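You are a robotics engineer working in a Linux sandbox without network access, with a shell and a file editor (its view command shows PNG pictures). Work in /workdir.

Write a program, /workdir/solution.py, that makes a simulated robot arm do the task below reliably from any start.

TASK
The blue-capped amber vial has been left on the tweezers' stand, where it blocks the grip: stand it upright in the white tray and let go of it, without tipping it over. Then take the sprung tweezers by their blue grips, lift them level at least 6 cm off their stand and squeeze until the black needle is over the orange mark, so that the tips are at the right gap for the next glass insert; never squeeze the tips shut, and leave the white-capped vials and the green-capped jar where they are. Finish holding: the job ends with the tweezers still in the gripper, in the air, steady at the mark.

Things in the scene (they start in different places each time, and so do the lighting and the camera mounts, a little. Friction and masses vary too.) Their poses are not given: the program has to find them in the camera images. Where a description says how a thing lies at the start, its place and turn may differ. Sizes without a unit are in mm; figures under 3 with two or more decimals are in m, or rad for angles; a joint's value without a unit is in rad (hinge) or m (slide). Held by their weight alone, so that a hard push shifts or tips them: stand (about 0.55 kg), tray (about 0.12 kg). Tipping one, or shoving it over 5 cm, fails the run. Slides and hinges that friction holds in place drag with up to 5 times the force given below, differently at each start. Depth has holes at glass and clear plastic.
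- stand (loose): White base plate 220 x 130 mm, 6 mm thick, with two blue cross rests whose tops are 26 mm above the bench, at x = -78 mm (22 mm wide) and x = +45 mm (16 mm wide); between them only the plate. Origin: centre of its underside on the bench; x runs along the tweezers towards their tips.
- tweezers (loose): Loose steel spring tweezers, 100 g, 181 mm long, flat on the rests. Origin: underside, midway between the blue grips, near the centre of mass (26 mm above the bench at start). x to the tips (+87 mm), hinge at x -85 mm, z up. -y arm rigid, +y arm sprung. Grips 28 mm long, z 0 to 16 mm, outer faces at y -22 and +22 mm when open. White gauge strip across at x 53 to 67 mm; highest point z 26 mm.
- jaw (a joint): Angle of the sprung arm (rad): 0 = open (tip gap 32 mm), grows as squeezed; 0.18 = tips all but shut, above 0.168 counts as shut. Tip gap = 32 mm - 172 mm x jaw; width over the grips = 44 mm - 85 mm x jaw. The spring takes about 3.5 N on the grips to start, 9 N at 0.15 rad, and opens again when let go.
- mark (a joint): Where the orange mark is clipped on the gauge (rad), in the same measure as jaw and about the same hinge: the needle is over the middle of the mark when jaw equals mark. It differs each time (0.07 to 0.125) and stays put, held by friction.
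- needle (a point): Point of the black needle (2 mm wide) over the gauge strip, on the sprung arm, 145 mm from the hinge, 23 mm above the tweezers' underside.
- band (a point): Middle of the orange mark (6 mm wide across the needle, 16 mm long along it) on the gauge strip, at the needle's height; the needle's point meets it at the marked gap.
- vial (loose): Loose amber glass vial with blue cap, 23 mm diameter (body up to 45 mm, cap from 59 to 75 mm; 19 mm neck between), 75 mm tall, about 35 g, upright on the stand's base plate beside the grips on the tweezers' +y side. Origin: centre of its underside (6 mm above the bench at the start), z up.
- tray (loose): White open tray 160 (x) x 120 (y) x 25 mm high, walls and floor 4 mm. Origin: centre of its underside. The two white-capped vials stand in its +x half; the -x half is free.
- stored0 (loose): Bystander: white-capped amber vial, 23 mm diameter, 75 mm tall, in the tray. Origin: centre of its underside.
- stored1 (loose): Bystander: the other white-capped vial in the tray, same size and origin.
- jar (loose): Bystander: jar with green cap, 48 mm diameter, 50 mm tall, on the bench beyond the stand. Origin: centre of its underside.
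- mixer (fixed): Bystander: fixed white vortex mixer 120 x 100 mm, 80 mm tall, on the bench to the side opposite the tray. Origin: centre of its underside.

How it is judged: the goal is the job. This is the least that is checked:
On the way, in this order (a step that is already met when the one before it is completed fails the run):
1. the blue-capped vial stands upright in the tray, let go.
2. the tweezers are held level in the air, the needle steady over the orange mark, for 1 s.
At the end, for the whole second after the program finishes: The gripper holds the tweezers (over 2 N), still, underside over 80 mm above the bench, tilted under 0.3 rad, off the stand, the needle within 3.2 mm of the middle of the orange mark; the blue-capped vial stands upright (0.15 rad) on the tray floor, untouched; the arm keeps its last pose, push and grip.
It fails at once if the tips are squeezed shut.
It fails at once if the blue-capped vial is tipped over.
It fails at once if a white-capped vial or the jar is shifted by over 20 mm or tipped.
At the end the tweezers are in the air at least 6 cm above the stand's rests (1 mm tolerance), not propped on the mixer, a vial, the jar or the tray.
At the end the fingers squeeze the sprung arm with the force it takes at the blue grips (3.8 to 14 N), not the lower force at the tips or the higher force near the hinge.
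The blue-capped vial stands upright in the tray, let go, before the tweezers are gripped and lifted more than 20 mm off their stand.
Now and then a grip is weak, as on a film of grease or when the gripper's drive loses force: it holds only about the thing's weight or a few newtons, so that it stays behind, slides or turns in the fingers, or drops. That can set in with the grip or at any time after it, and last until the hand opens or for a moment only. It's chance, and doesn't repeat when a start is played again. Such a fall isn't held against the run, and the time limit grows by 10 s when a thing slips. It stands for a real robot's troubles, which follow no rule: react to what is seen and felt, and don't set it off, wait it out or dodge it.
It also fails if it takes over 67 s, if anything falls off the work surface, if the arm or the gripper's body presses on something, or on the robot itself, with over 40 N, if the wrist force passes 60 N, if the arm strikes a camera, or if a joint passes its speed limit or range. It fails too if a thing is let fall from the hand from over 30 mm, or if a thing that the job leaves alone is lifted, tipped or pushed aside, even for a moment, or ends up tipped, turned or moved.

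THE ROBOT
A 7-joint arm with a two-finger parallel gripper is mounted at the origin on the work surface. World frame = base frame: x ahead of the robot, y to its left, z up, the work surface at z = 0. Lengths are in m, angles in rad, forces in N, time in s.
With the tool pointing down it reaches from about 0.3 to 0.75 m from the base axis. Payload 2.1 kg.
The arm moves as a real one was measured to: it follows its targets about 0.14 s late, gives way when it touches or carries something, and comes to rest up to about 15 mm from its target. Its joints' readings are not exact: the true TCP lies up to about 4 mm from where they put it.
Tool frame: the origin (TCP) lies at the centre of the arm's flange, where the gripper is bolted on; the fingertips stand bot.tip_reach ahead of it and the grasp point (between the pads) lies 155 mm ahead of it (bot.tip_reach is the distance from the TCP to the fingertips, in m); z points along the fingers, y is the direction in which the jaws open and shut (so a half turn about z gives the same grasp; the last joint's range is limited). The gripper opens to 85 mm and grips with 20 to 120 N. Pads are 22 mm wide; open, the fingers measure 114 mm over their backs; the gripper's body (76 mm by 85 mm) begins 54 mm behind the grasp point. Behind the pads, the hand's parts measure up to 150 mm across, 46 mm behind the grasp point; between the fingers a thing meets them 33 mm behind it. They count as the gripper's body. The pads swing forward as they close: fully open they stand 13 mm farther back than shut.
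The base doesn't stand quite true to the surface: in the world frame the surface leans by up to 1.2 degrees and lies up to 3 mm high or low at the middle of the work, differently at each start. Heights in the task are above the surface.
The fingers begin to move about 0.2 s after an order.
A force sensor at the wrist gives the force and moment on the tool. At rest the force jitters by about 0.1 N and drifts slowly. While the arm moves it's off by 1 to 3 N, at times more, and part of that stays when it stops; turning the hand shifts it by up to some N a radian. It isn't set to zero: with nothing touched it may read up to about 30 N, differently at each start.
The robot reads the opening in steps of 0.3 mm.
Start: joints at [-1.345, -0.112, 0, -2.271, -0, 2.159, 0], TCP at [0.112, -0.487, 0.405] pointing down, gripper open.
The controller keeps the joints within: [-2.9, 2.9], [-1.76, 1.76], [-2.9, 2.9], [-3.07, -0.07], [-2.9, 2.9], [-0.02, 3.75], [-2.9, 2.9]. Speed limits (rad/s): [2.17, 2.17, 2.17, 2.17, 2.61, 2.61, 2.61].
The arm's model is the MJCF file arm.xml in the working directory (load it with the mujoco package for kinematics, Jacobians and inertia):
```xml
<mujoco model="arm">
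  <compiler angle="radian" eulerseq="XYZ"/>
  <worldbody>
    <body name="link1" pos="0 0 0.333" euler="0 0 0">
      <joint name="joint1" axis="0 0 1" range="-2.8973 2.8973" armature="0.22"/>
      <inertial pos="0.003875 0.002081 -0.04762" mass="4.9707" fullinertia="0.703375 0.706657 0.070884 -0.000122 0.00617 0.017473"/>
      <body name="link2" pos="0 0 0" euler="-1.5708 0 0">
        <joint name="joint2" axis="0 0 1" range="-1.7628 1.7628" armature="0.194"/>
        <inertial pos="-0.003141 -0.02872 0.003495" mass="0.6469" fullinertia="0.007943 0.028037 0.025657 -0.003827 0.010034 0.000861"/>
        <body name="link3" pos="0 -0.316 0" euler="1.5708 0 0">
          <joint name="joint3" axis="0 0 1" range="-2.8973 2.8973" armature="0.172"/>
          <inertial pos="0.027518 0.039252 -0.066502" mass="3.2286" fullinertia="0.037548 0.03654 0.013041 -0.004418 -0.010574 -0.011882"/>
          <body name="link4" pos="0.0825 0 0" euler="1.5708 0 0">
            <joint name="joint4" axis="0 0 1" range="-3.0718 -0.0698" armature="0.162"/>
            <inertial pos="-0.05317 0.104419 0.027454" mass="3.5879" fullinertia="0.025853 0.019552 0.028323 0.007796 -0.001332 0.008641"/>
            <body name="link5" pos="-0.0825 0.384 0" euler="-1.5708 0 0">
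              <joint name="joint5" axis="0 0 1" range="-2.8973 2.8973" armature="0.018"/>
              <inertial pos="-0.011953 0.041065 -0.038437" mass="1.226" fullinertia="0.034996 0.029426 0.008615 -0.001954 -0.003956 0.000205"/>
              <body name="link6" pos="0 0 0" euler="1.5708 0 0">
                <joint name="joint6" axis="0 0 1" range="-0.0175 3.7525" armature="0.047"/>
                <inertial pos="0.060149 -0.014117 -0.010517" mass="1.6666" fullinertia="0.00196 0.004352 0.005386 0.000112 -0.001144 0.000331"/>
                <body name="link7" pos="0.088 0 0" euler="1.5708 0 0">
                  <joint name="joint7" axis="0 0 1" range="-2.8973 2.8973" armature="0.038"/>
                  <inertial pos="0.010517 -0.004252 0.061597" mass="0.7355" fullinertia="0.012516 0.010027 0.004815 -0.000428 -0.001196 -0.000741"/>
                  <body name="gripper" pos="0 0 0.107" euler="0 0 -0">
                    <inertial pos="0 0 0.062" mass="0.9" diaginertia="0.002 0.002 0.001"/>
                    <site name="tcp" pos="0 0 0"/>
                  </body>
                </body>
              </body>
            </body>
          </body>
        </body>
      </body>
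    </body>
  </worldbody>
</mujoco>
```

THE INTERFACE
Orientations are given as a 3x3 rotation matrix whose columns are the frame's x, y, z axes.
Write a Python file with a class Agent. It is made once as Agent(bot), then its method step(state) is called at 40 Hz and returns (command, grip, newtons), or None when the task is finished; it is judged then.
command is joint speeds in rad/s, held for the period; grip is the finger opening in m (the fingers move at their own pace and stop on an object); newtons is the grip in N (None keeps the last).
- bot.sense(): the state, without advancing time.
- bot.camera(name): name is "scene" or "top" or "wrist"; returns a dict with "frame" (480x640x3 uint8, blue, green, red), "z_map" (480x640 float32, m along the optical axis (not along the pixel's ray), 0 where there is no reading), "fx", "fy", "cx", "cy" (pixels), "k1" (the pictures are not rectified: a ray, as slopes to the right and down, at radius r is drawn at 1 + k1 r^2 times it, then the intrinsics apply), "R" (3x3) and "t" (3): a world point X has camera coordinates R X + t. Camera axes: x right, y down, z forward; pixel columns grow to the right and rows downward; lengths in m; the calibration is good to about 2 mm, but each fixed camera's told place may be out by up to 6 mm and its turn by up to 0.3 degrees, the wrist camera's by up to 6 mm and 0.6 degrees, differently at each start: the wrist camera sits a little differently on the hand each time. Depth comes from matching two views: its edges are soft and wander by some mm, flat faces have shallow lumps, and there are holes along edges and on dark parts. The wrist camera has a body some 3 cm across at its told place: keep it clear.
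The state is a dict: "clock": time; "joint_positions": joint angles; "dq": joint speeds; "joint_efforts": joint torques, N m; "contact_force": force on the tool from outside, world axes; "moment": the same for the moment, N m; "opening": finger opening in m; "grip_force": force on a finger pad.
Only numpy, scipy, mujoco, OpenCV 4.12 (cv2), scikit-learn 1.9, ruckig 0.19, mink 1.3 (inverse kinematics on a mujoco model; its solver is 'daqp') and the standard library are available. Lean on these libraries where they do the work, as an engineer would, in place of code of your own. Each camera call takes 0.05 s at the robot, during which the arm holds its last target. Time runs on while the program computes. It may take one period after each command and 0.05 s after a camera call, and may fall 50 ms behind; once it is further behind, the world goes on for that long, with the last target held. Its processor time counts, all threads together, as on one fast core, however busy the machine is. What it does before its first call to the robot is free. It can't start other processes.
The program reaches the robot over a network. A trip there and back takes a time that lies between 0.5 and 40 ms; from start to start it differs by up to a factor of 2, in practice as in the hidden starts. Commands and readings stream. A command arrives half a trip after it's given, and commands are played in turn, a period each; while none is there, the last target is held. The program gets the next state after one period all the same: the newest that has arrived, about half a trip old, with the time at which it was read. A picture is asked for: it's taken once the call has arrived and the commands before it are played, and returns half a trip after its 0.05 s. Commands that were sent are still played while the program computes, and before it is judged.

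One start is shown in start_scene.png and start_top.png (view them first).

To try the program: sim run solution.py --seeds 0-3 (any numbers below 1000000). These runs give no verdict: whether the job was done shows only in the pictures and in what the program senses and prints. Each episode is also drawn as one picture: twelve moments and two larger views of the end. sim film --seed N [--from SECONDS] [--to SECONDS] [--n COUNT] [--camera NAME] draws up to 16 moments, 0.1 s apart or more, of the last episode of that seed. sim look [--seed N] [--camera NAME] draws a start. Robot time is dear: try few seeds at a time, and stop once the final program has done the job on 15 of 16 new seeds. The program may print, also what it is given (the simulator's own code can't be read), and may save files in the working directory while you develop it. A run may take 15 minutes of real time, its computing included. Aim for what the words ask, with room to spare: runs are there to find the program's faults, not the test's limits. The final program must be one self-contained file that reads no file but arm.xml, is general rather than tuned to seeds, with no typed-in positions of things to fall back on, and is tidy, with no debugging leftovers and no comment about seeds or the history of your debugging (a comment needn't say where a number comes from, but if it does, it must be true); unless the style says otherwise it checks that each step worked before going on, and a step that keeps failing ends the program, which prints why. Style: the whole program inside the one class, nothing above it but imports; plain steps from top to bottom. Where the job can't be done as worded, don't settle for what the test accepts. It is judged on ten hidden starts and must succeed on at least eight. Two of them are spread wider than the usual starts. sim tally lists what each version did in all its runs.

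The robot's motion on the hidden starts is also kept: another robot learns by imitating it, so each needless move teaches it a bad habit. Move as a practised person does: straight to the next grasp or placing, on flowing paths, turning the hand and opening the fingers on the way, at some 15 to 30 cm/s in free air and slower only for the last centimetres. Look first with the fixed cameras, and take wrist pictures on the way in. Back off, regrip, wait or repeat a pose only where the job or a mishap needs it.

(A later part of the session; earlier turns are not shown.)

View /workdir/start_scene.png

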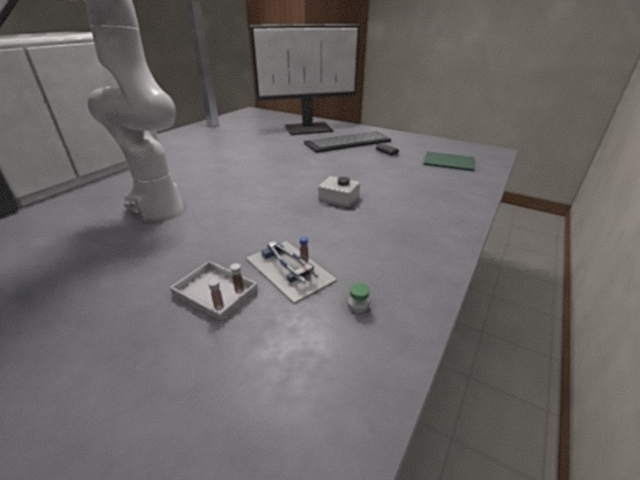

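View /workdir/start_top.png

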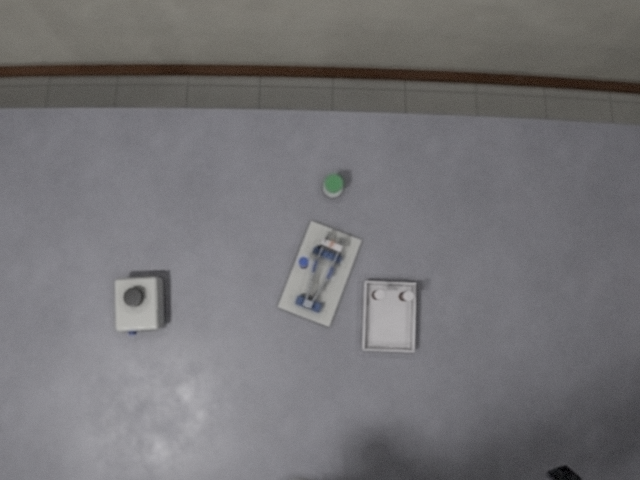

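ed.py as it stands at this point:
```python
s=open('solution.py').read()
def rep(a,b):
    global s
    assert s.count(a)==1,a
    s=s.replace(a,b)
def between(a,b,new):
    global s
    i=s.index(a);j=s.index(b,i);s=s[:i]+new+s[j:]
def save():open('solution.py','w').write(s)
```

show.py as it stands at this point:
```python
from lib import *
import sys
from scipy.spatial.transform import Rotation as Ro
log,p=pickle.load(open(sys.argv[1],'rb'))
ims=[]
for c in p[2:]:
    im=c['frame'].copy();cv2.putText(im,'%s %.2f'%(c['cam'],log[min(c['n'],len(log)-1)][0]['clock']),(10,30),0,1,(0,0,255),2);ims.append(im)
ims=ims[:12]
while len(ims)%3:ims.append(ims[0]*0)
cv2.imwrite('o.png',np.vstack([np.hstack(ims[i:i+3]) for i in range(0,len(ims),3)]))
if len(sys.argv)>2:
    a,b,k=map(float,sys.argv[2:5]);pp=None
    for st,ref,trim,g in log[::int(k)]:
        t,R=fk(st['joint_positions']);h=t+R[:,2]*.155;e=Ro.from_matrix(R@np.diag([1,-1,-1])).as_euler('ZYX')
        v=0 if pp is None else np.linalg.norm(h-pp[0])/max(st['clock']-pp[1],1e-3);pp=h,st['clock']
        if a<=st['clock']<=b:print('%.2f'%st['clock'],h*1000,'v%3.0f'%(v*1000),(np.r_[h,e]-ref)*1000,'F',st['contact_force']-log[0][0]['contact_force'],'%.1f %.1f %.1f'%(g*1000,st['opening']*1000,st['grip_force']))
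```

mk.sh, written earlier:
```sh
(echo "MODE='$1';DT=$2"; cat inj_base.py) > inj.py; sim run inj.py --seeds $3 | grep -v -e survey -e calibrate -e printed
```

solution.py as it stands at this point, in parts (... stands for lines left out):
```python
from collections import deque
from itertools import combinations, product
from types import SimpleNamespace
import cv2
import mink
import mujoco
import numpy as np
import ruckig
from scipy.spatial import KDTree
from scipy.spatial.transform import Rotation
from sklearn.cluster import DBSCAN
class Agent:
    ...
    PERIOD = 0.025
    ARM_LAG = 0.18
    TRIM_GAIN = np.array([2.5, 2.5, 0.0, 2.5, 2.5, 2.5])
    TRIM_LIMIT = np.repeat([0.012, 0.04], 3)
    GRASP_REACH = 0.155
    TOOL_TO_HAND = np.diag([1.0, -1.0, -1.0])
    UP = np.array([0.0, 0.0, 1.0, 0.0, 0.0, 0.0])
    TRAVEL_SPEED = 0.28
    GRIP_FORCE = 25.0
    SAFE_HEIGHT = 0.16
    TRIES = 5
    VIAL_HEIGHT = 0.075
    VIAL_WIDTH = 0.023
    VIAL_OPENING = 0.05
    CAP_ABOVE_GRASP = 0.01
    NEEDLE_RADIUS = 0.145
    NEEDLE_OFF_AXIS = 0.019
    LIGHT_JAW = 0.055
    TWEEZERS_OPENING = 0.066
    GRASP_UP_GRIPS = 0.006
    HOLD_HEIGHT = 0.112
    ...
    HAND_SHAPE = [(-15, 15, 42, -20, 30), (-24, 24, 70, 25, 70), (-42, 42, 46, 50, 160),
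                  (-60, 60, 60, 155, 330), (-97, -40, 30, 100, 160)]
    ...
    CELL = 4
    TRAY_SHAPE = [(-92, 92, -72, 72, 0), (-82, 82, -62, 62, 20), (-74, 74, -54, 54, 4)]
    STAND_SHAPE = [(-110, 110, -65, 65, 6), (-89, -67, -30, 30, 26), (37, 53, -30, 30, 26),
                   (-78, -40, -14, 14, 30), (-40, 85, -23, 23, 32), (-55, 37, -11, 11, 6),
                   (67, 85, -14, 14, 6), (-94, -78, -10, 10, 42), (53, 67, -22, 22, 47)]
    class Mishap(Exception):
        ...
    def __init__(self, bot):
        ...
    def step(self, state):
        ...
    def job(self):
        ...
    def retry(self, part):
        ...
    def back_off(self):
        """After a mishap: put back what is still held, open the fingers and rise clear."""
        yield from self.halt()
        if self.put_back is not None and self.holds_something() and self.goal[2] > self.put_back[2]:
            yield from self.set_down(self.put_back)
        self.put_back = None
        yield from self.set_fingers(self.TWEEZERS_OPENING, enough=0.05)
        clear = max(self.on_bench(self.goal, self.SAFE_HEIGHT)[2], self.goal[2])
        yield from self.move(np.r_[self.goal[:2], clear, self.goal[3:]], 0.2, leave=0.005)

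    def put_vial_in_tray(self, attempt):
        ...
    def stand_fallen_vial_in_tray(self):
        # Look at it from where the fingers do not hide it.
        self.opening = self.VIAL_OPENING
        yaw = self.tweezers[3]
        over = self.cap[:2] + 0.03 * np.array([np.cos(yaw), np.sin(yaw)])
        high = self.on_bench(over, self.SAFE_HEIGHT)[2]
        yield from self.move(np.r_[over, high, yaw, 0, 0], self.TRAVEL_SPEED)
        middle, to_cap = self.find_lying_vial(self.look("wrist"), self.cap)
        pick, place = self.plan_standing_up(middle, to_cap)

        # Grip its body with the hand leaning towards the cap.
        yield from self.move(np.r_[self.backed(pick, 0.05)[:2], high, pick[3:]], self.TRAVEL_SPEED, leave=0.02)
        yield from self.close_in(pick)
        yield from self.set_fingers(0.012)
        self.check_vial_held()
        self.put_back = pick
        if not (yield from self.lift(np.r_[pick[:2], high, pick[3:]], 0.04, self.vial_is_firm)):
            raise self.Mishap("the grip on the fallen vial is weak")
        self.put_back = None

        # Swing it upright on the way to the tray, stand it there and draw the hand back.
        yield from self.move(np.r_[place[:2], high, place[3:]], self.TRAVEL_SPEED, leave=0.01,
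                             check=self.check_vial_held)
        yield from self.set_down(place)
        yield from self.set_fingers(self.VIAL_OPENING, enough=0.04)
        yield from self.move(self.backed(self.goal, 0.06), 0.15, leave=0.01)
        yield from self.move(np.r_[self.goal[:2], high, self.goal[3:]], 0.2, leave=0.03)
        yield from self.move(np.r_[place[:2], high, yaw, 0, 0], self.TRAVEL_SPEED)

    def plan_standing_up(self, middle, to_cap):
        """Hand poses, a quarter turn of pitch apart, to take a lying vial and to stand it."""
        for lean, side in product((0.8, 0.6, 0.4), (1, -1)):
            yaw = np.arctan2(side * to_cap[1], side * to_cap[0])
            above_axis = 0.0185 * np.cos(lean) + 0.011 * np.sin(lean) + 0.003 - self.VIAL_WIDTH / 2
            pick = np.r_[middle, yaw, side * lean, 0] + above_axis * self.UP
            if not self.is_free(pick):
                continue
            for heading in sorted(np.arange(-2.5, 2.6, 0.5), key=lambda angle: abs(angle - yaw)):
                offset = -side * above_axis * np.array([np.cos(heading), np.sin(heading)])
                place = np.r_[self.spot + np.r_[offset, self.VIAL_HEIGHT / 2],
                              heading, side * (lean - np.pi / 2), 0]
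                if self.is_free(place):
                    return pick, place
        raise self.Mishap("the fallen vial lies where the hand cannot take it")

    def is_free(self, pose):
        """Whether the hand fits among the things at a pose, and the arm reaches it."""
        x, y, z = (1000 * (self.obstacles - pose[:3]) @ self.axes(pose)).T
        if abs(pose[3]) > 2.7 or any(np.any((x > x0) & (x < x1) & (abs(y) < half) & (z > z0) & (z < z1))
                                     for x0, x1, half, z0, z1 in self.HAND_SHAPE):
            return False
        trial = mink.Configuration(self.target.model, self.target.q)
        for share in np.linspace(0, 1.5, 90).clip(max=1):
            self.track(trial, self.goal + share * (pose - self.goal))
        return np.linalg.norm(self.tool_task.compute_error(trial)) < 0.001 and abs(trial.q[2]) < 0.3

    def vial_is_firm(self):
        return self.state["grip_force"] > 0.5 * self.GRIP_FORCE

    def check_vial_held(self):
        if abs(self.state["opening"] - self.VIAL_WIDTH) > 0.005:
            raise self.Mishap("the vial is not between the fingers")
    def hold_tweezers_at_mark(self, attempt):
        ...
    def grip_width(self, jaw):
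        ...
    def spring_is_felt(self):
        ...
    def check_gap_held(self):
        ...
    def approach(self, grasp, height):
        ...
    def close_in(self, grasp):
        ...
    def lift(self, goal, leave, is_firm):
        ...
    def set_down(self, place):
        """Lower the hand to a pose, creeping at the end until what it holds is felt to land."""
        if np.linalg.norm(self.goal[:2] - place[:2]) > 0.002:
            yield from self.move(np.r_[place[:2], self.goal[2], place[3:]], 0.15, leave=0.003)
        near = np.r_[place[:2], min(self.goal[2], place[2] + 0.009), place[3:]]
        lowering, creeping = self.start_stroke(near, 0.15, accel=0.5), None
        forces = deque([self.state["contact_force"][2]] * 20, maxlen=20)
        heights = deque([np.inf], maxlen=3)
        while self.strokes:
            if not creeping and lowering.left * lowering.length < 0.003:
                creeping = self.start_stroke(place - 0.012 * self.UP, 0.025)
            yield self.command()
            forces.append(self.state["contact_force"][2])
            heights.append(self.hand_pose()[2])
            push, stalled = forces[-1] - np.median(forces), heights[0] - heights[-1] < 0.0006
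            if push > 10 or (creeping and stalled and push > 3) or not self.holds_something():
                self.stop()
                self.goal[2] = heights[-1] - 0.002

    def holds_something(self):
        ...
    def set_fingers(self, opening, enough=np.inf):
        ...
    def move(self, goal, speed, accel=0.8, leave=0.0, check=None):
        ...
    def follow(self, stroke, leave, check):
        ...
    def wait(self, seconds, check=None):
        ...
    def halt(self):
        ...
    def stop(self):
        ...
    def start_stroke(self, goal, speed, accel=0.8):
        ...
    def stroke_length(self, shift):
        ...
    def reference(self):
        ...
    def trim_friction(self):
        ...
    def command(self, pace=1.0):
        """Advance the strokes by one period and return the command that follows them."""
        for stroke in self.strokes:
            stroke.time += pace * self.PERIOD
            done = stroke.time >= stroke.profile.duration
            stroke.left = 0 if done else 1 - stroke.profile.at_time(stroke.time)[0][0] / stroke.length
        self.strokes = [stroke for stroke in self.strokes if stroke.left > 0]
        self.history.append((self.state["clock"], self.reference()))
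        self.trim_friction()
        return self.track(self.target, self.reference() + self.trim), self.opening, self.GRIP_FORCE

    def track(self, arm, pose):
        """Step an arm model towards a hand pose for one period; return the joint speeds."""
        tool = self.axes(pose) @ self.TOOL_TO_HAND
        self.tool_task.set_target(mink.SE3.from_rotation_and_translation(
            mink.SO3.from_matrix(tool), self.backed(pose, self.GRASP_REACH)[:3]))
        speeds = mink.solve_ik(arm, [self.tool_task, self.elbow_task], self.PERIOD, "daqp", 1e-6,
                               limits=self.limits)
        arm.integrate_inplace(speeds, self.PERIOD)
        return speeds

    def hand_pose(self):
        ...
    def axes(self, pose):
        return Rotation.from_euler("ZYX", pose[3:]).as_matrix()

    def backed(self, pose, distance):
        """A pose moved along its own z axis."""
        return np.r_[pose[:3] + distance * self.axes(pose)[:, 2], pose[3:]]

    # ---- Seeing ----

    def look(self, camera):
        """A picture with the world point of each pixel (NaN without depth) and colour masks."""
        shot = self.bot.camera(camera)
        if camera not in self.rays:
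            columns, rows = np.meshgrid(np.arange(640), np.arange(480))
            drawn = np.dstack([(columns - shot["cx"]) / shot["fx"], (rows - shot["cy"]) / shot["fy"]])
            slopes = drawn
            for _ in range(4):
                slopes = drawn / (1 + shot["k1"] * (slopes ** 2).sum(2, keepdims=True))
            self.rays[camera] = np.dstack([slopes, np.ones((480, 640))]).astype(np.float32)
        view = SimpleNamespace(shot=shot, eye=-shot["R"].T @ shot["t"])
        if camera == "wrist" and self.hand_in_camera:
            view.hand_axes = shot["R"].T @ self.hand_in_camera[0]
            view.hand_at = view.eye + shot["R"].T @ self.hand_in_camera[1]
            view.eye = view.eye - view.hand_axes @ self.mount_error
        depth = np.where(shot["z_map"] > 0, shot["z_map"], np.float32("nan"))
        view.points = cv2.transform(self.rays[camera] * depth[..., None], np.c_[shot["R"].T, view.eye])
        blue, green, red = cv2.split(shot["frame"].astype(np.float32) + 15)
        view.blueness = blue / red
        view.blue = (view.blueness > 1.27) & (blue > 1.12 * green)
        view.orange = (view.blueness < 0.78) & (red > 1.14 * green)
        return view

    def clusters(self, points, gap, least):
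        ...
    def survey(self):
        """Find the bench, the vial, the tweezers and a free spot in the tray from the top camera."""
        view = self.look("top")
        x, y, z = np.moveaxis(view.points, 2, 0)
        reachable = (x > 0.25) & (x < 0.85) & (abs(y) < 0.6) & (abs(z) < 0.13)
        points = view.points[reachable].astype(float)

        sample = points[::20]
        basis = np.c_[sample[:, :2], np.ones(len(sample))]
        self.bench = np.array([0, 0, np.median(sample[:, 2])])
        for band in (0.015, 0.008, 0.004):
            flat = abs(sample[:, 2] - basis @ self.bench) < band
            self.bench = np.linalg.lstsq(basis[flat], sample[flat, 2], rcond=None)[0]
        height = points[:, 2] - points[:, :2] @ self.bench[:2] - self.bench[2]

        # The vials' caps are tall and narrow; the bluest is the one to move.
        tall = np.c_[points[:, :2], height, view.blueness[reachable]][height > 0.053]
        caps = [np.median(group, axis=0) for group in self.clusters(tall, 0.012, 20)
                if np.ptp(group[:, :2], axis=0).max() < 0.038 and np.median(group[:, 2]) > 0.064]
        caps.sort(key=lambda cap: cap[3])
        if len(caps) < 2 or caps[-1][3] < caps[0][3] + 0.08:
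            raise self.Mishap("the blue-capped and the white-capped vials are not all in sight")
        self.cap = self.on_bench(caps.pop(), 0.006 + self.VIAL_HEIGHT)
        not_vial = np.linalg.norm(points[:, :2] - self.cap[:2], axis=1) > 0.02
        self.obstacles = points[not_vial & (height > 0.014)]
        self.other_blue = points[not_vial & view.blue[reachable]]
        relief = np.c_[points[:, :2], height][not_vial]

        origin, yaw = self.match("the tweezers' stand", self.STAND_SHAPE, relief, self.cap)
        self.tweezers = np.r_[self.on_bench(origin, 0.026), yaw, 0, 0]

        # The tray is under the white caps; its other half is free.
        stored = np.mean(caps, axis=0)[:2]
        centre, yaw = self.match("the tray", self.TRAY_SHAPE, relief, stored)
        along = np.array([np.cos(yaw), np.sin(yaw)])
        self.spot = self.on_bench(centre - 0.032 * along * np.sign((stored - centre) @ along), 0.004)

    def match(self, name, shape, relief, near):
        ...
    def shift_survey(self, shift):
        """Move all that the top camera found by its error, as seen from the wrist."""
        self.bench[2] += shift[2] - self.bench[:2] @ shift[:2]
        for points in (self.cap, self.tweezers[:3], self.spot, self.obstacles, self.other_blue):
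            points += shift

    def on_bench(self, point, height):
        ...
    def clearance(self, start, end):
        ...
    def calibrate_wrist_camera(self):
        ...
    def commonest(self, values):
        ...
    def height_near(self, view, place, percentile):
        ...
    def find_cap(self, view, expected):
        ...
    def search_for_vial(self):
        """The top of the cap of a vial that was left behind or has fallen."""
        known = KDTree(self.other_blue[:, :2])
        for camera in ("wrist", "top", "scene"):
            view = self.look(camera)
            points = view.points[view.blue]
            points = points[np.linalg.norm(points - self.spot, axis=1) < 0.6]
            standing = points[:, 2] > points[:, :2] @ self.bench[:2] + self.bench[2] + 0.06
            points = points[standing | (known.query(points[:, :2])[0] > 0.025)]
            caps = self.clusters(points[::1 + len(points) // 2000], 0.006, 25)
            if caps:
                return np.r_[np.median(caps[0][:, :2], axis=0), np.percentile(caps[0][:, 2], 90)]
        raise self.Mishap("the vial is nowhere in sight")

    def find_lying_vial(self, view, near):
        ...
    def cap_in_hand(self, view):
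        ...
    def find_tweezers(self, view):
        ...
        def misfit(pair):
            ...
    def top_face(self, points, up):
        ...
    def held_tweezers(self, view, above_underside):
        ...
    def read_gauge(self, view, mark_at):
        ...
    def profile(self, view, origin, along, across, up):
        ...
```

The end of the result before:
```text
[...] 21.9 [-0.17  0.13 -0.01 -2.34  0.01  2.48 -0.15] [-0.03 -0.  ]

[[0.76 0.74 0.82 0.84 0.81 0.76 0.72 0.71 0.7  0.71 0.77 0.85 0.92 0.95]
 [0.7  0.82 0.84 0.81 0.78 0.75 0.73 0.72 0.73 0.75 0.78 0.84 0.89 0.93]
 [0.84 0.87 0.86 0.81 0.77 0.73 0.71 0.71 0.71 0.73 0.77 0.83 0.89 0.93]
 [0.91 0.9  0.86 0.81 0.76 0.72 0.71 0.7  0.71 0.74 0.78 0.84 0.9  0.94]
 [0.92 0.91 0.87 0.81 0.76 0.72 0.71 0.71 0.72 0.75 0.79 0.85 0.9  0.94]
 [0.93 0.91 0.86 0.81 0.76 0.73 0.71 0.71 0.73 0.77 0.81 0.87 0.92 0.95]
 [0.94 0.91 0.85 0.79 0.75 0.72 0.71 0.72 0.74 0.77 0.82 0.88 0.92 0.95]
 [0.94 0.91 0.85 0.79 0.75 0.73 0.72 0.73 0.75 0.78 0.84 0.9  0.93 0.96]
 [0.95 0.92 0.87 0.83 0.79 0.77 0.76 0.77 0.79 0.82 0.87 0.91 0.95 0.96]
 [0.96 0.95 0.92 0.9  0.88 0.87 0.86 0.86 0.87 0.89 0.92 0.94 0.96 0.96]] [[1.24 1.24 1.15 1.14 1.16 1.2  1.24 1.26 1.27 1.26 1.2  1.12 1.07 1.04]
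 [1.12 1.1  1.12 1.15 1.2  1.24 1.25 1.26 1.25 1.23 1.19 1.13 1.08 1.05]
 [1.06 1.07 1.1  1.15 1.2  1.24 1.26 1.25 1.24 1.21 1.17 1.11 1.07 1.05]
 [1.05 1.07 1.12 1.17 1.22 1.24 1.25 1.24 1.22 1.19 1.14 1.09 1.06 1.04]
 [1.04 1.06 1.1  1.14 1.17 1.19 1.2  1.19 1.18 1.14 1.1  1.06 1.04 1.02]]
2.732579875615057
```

```bash
cd /workdir; python - <<'E'
from ed import *
rep("self.plan_standing_up(middle, to_cap)","self.plan_standing_up(middle, to_cap, high)")
rep("def plan_standing_up(self, middle, to_cap):","def plan_standing_up(self, middle, to_cap, high):")
rep('''            if not self.is_free(pick):
                continue
''','''            way_in = [self.goal, self.at_level(pick, high), pick]
            if abs(yaw) > 2.7 or not (self.hand_fits(pick) and self.arm_follows(way_in)):
                continue
''')
rep('''                if self.is_free(place):
''','''                way_on = [self.at_level(pick, high), self.at_level(place, high), place]
                if self.hand_fits(place) and self.arm_follows(way_in + way_on):
''')
between("    def is_free(","    def vial_is_firm",'''    def hand_fits(self, pose):
        x, y, z = (1000 * (self.obstacles - pose[:3]) @ self.axes(pose)).T
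        return not any(np.any((x > x0) & (x < x1) & (abs(y) < half) & (z > z0) & (z < z1))
                       for x0, x1, half, z0, z1 in self.HAND_SHAPE)

    def arm_follows(self, poses):
        """Whether the arm can go through some poses without stretching its wrist straight."""
        trial = mink.Configuration(self.target.model, self.target.q)
        for start, end in zip(poses, poses[1:]):
            for pose in np.linspace(start, end, 2 + int(self.stroke_length(end - start) / 0.02)):
                self.track(trial, pose, 0.08)
                if np.linalg.norm(self.tool_task.compute_error(trial)) > 0.01 or trial.q[5] > 2.9:
                    return False
        return True

''')
rep('''        return self.track(self.target, self.reference() + self.trim), self.opening, self.GRIP_FORCE

    def track(self, arm, pose):
        """Step an arm model towards a hand pose for one period; return the joint speeds."""''','''        speeds = self.track(self.target, self.reference() + self.trim, self.PERIOD)
        if np.linalg.norm(self.tool_task.compute_error(self.target)[:3]) > 0.025:
            raise self.Mishap("the arm cannot follow its path")
        return speeds, self.opening, self.GRIP_FORCE

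    def track(self, arm, pose, period):
        """Step an arm model towards a hand pose for a period; return the joint speeds."""''')
rep("self.elbow_task], self.PERIOD,","self.elbow_task], period,")
rep("arm.integrate_inplace(speeds, self.PERIOD)","arm.integrate_inplace(speeds, period)")
rep("    # ---- Seeing",'''    def at_level(self, pose, z):
        return np.r_[pose[:2], z, pose[3:]]

    # ---- Seeing''')
rep("np.r_[self.backed(pick, 0.05)[:2], high, pick[3:]]","self.at_level(self.backed(pick, 0.05), high)")
rep("np.r_[pick[:2], high, pick[3:]]","self.at_level(pick, high)")
rep("np.r_[place[:2], high, place[3:]]","self.at_level(place, high)")
rep("np.r_[self.goal[:2], high, self.goal[3:]]","self.at_level(self.goal, high)")
rep("np.r_[self.goal[:2], clear, self.goal[3:]]","self.at_level(self.goal, clear)")
rep("np.r_[place[:2], self.goal[2], place[3:]]","self.at_level(place, self.goal[2])")
rep("np.r_[place[:2], min(self.goal[2], place[2] + 0.009), place[3:]]","self.at_level(place, min(self.goal[2], place[2] + 0.009))")
rep("        self.other_blue = points[not_vial & view.blue[reachable]]\n","")
rep(", self.obstacles, self.other_blue)",", self.obstacles)")
rep("KDTree(self.other_blue[:, :2])","KDTree(self.obstacles[:, :2])")
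rep("[0] > 0.025)]","[0] > 0.018)]")
rep("(view.blueness < 0.78) & (red > 1.14 * green)","(view.blueness < 0.81) & (red > 1.12 * green)")
save()
E
python g3.py | cut -c1-120 | head -20; bash mk.sh drop_vial 1.2 35-36; bash mk.sh drop_vial 1.0 38-38
```

```text
mis 2.5 needle y 18.94 [485.6 134.5  30.  -46.9 -21.9   0. ] 0.0796 t0.081 floor 19.2 [11.   0.9 -0.1]
mis 1.7 needle y 19.27 [581.8 137.8  28.   43.6  -1.4   0. ] 0.0888 t0.065 floor 19.5 [ 4.3  0.5 -0.3]
mis 0.4 needle y 19.16 [ 501.7   74.6   31.3 -307.7    6.1    0. ] 0.1188 t0.061 floor 19.3 [14.6  1.2 -1.7]
mis 1.7 needle y 18.87 [ 505.6  -53.    26.4 -271.1   -0.3    0. ] 0.0922 t0.056 floor 19.1 [29.4  1.5 -0.2]
mis 0.4 needle y 18.49 [593.9  51.2  27.2 106.7  15.3   0. ] 0.1130 t0.056 floor 19.5 [14.6  1.2  1.6]
mis 1.3 needle y 18.15 [ 496.8  102.9   23.  -160.7  -16.6    0. ] 0.1188 t0.055 floor 19.1 [ 8.8  1.1 -0.6]
mis 1.5 needle y 18.53 [ 506.2  -60.    29.7 -254.5   10.1    0. ] 0.1010 t0.056 floor 19.4 [20.9 -0.6 -2. ]
mis 1.8 needle y 19.16 [ 621.7  -43.7   29.8 -437.5  -24.     0. ] 0.0822 t0.056 floor 19.5 [13.6 -1.6 -1. ]
mis 1.9 needle y 19.29 [ 511.4  -62.2   28.5 -119.    10.5    0. ] 0.1008 t0.055 floor 19.5 [6.  1.5 0.9]
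mis 0.9 needle y 18.44 [639.6 101.8  30.5 160.6  -5.6   0. ] 0.1134 t0.048 floor 19.3 [12.5 -0.9 -0.6]
mis 0.9 needle y 19.31 [638.2  43.4  28.4 221.4 -12.4   0. ] 0.1123 t0.053 floor 19.3 [32.2 -0.9  0.3]
mis 4.4 needle y 19.40 [ 543.4    7.6   25.1 -194.3  -18.6    0. ] 0.0897 t0.048 floor 19.5 [12.9 -0.  -1.9]
mis 2.4 needle y 18.07 [ 591.7  -21.6   29.3 -408.6   -5.6    0. ] 0.0811 t0.055 floor 19.1 [21.3 -1.   0.2]
mis 0.8 needle y 18.25 [ 510.5   70.4   27.7 -161.2  -22.9    0. ] 0.1174 t0.061 floor 19.4 [ 8.6  1.5 -0.8]
mis 1.9 needle y 18.57 [528.5 -73.5  28.3 206.7 -22.6   0. ] 0.1061 t0.050 floor 19.4 [31.   0.9  0.7]
mis 1.0 needle y 19.88 [ 610.6  129.7   29.3 -389.1   -6.8    0. ] 0.1145 t0.047 floor 19.2 [19.7 -1.3  0.1]
mis 1.4 needle y 19.12 [ 610.4   33.9   29.7 -501.2    6.9    0. ] 0.0952 t0.051 floor 19.4 [14.6  0.2  0.5]
mis 1.1 needle y 18.34 [ 561.8 -139.8   27.8  351.2    7.2    0. ] 0.1042 t0.051 floor 19.3 [19.9  1.2 -0.2]
mis 1.1 needle y 19.08 [ 552.    76.    29.6 -351.8  -21.9    0. ] 0.1170 t0.055 floor 19.4 [16.  -0.5 -0.1]
mis 0.8 needle y 18.42 [ 596.8   -9.    28.7 -263.4  -10.8    0. ] 0.1178 t0.055 floor 19.4 [17.5 -0.9 -0.5]
seed 35: ran (29.14 s, 0.2 s of it while the program computed)
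  peaks (forces smoothed over 0.04 s; joint_speed as a share of its limit): {'wrist_N': 3.64, 'joint_speed': 0.66}
    3.01 find_cap [527.7, -53.2, 83.5]
    4.80 find_cap [527.6, -53.3, 108.4]
    put_vial_in_tray: the vial is not between the fingers.
    7.06 search_for_vial [538.6, 195.6, 28.4]
    7.80 find_lying_vial [537.8, 164.6, 16.6, 101.9, 994.8]
    7.80 plan_standing_up [537.8, 164.6, 28.9, -1672.9, -800.0, 0.0, 558.9, 320.7, 48.0, 2000.0, 770.8, 0.0]
    21.91 find_cap [564.0, 311.1, 85.6]
    24.02 find_tweezers [510.3, -100.6, 28.0, -22.2, -5.5, 0.0, 570.3, -96.7, 51.1]
    24.02 read_gauge [89.8]
    27.06 held_tweezers [12.9, 1.2, 1.6]
    27.73 held_tweezers [12.9, 1.3, 1.8]
    Done: the vial is in the tray and the tweezers are held at the mark.
    end 27.73 opening 36.54 force 6.57
    d/run_1799219612_19242.pk
seed 36: ran (29.43 s, 0.28 s of it while the program computed)
  peaks (forces smoothed over 0.04 s; joint_speed as a share of its limit): {'wrist_N': 5.04, 'joint_speed': 0.66}
    3.35 find_cap [619.3, -6.0, 84.6]
    5.12 find_cap [625.1, -6.0, 117.6]
    put_vial_in_tray: the vial is not between the fingers.
    7.31 search_for_vial [508.2, -234.9, 27.7]
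    8.08 find_lying_vial [524.2, -208.1, 16.6, -425.8, -904.8]
    8.08 plan_standing_up [524.2, -208.1, 28.9, -2010.7, 800.0, 0.0, 406.4, -394.0, 50.0, 1500.0, -770.8, 0.0]
    22.34 find_cap [407.4, -383.7, 86.1]
    24.38 find_tweezers [617.4, -48.6, 29.8, -196.0, 10.4, 0.0, 677.2, -56.4, 51.9]
    24.38 read_gauge [102.8]
    27.38 held_tweezers [24.3, -0.5, 0.7]
    28.03 held_tweezers [21.8, -0.5, 1.0]
    Done: the vial is in the tray and the tweezers are held at the mark.
    end 28.03 opening 35.50 force 7.08
    d/run_1799219609_19243.pk
seed 35 drawn, picture: /workdir/pics/film_41_35.png
seed 36 drawn, picture: /workdir/pics/film_41_36.png
2 run
seed 38: ran (11.09 s, 0.22 s of it while the program computed)
  peaks (forces smoothed over 0.04 s; joint_speed as a share of its limit): {'wrist_N': 1.99, 'joint_speed': 0.3}
    3.35 find_cap [586.8, 4.9, 82.4]
    5.10 find_cap [586.7, 3.2, 109.1]
    put_vial_in_tray: the vial is not between the fingers.
    put_vial_in_tray: the vial is nowhere in sight.
    put_vial_in_tray: the vial is nowhere in sight.
    put_vial_in_tray: the vial is nowhere in sight.
    put_vial_in_tray: the vial is nowhere in sight.
    Stopped: put_vial_in_tray failed 5 times.
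    end 9.74 opening 66.12 force 0.00
    d/run_1799219647_21506.pk
seed 38 drawn, picture: /workdir/pics/film_42_38.png
1 run
```

```bash
cd /workdir; python show.py d/run_1799219647_21506.pk; python - <<'E'
import cv2,numpy as np
a=cv2.imread('o.png')[:1440];cv2.imwrite('o.png',a)
E
```

View /workdir/o.png

View /workdir/pics/film_41_36.png

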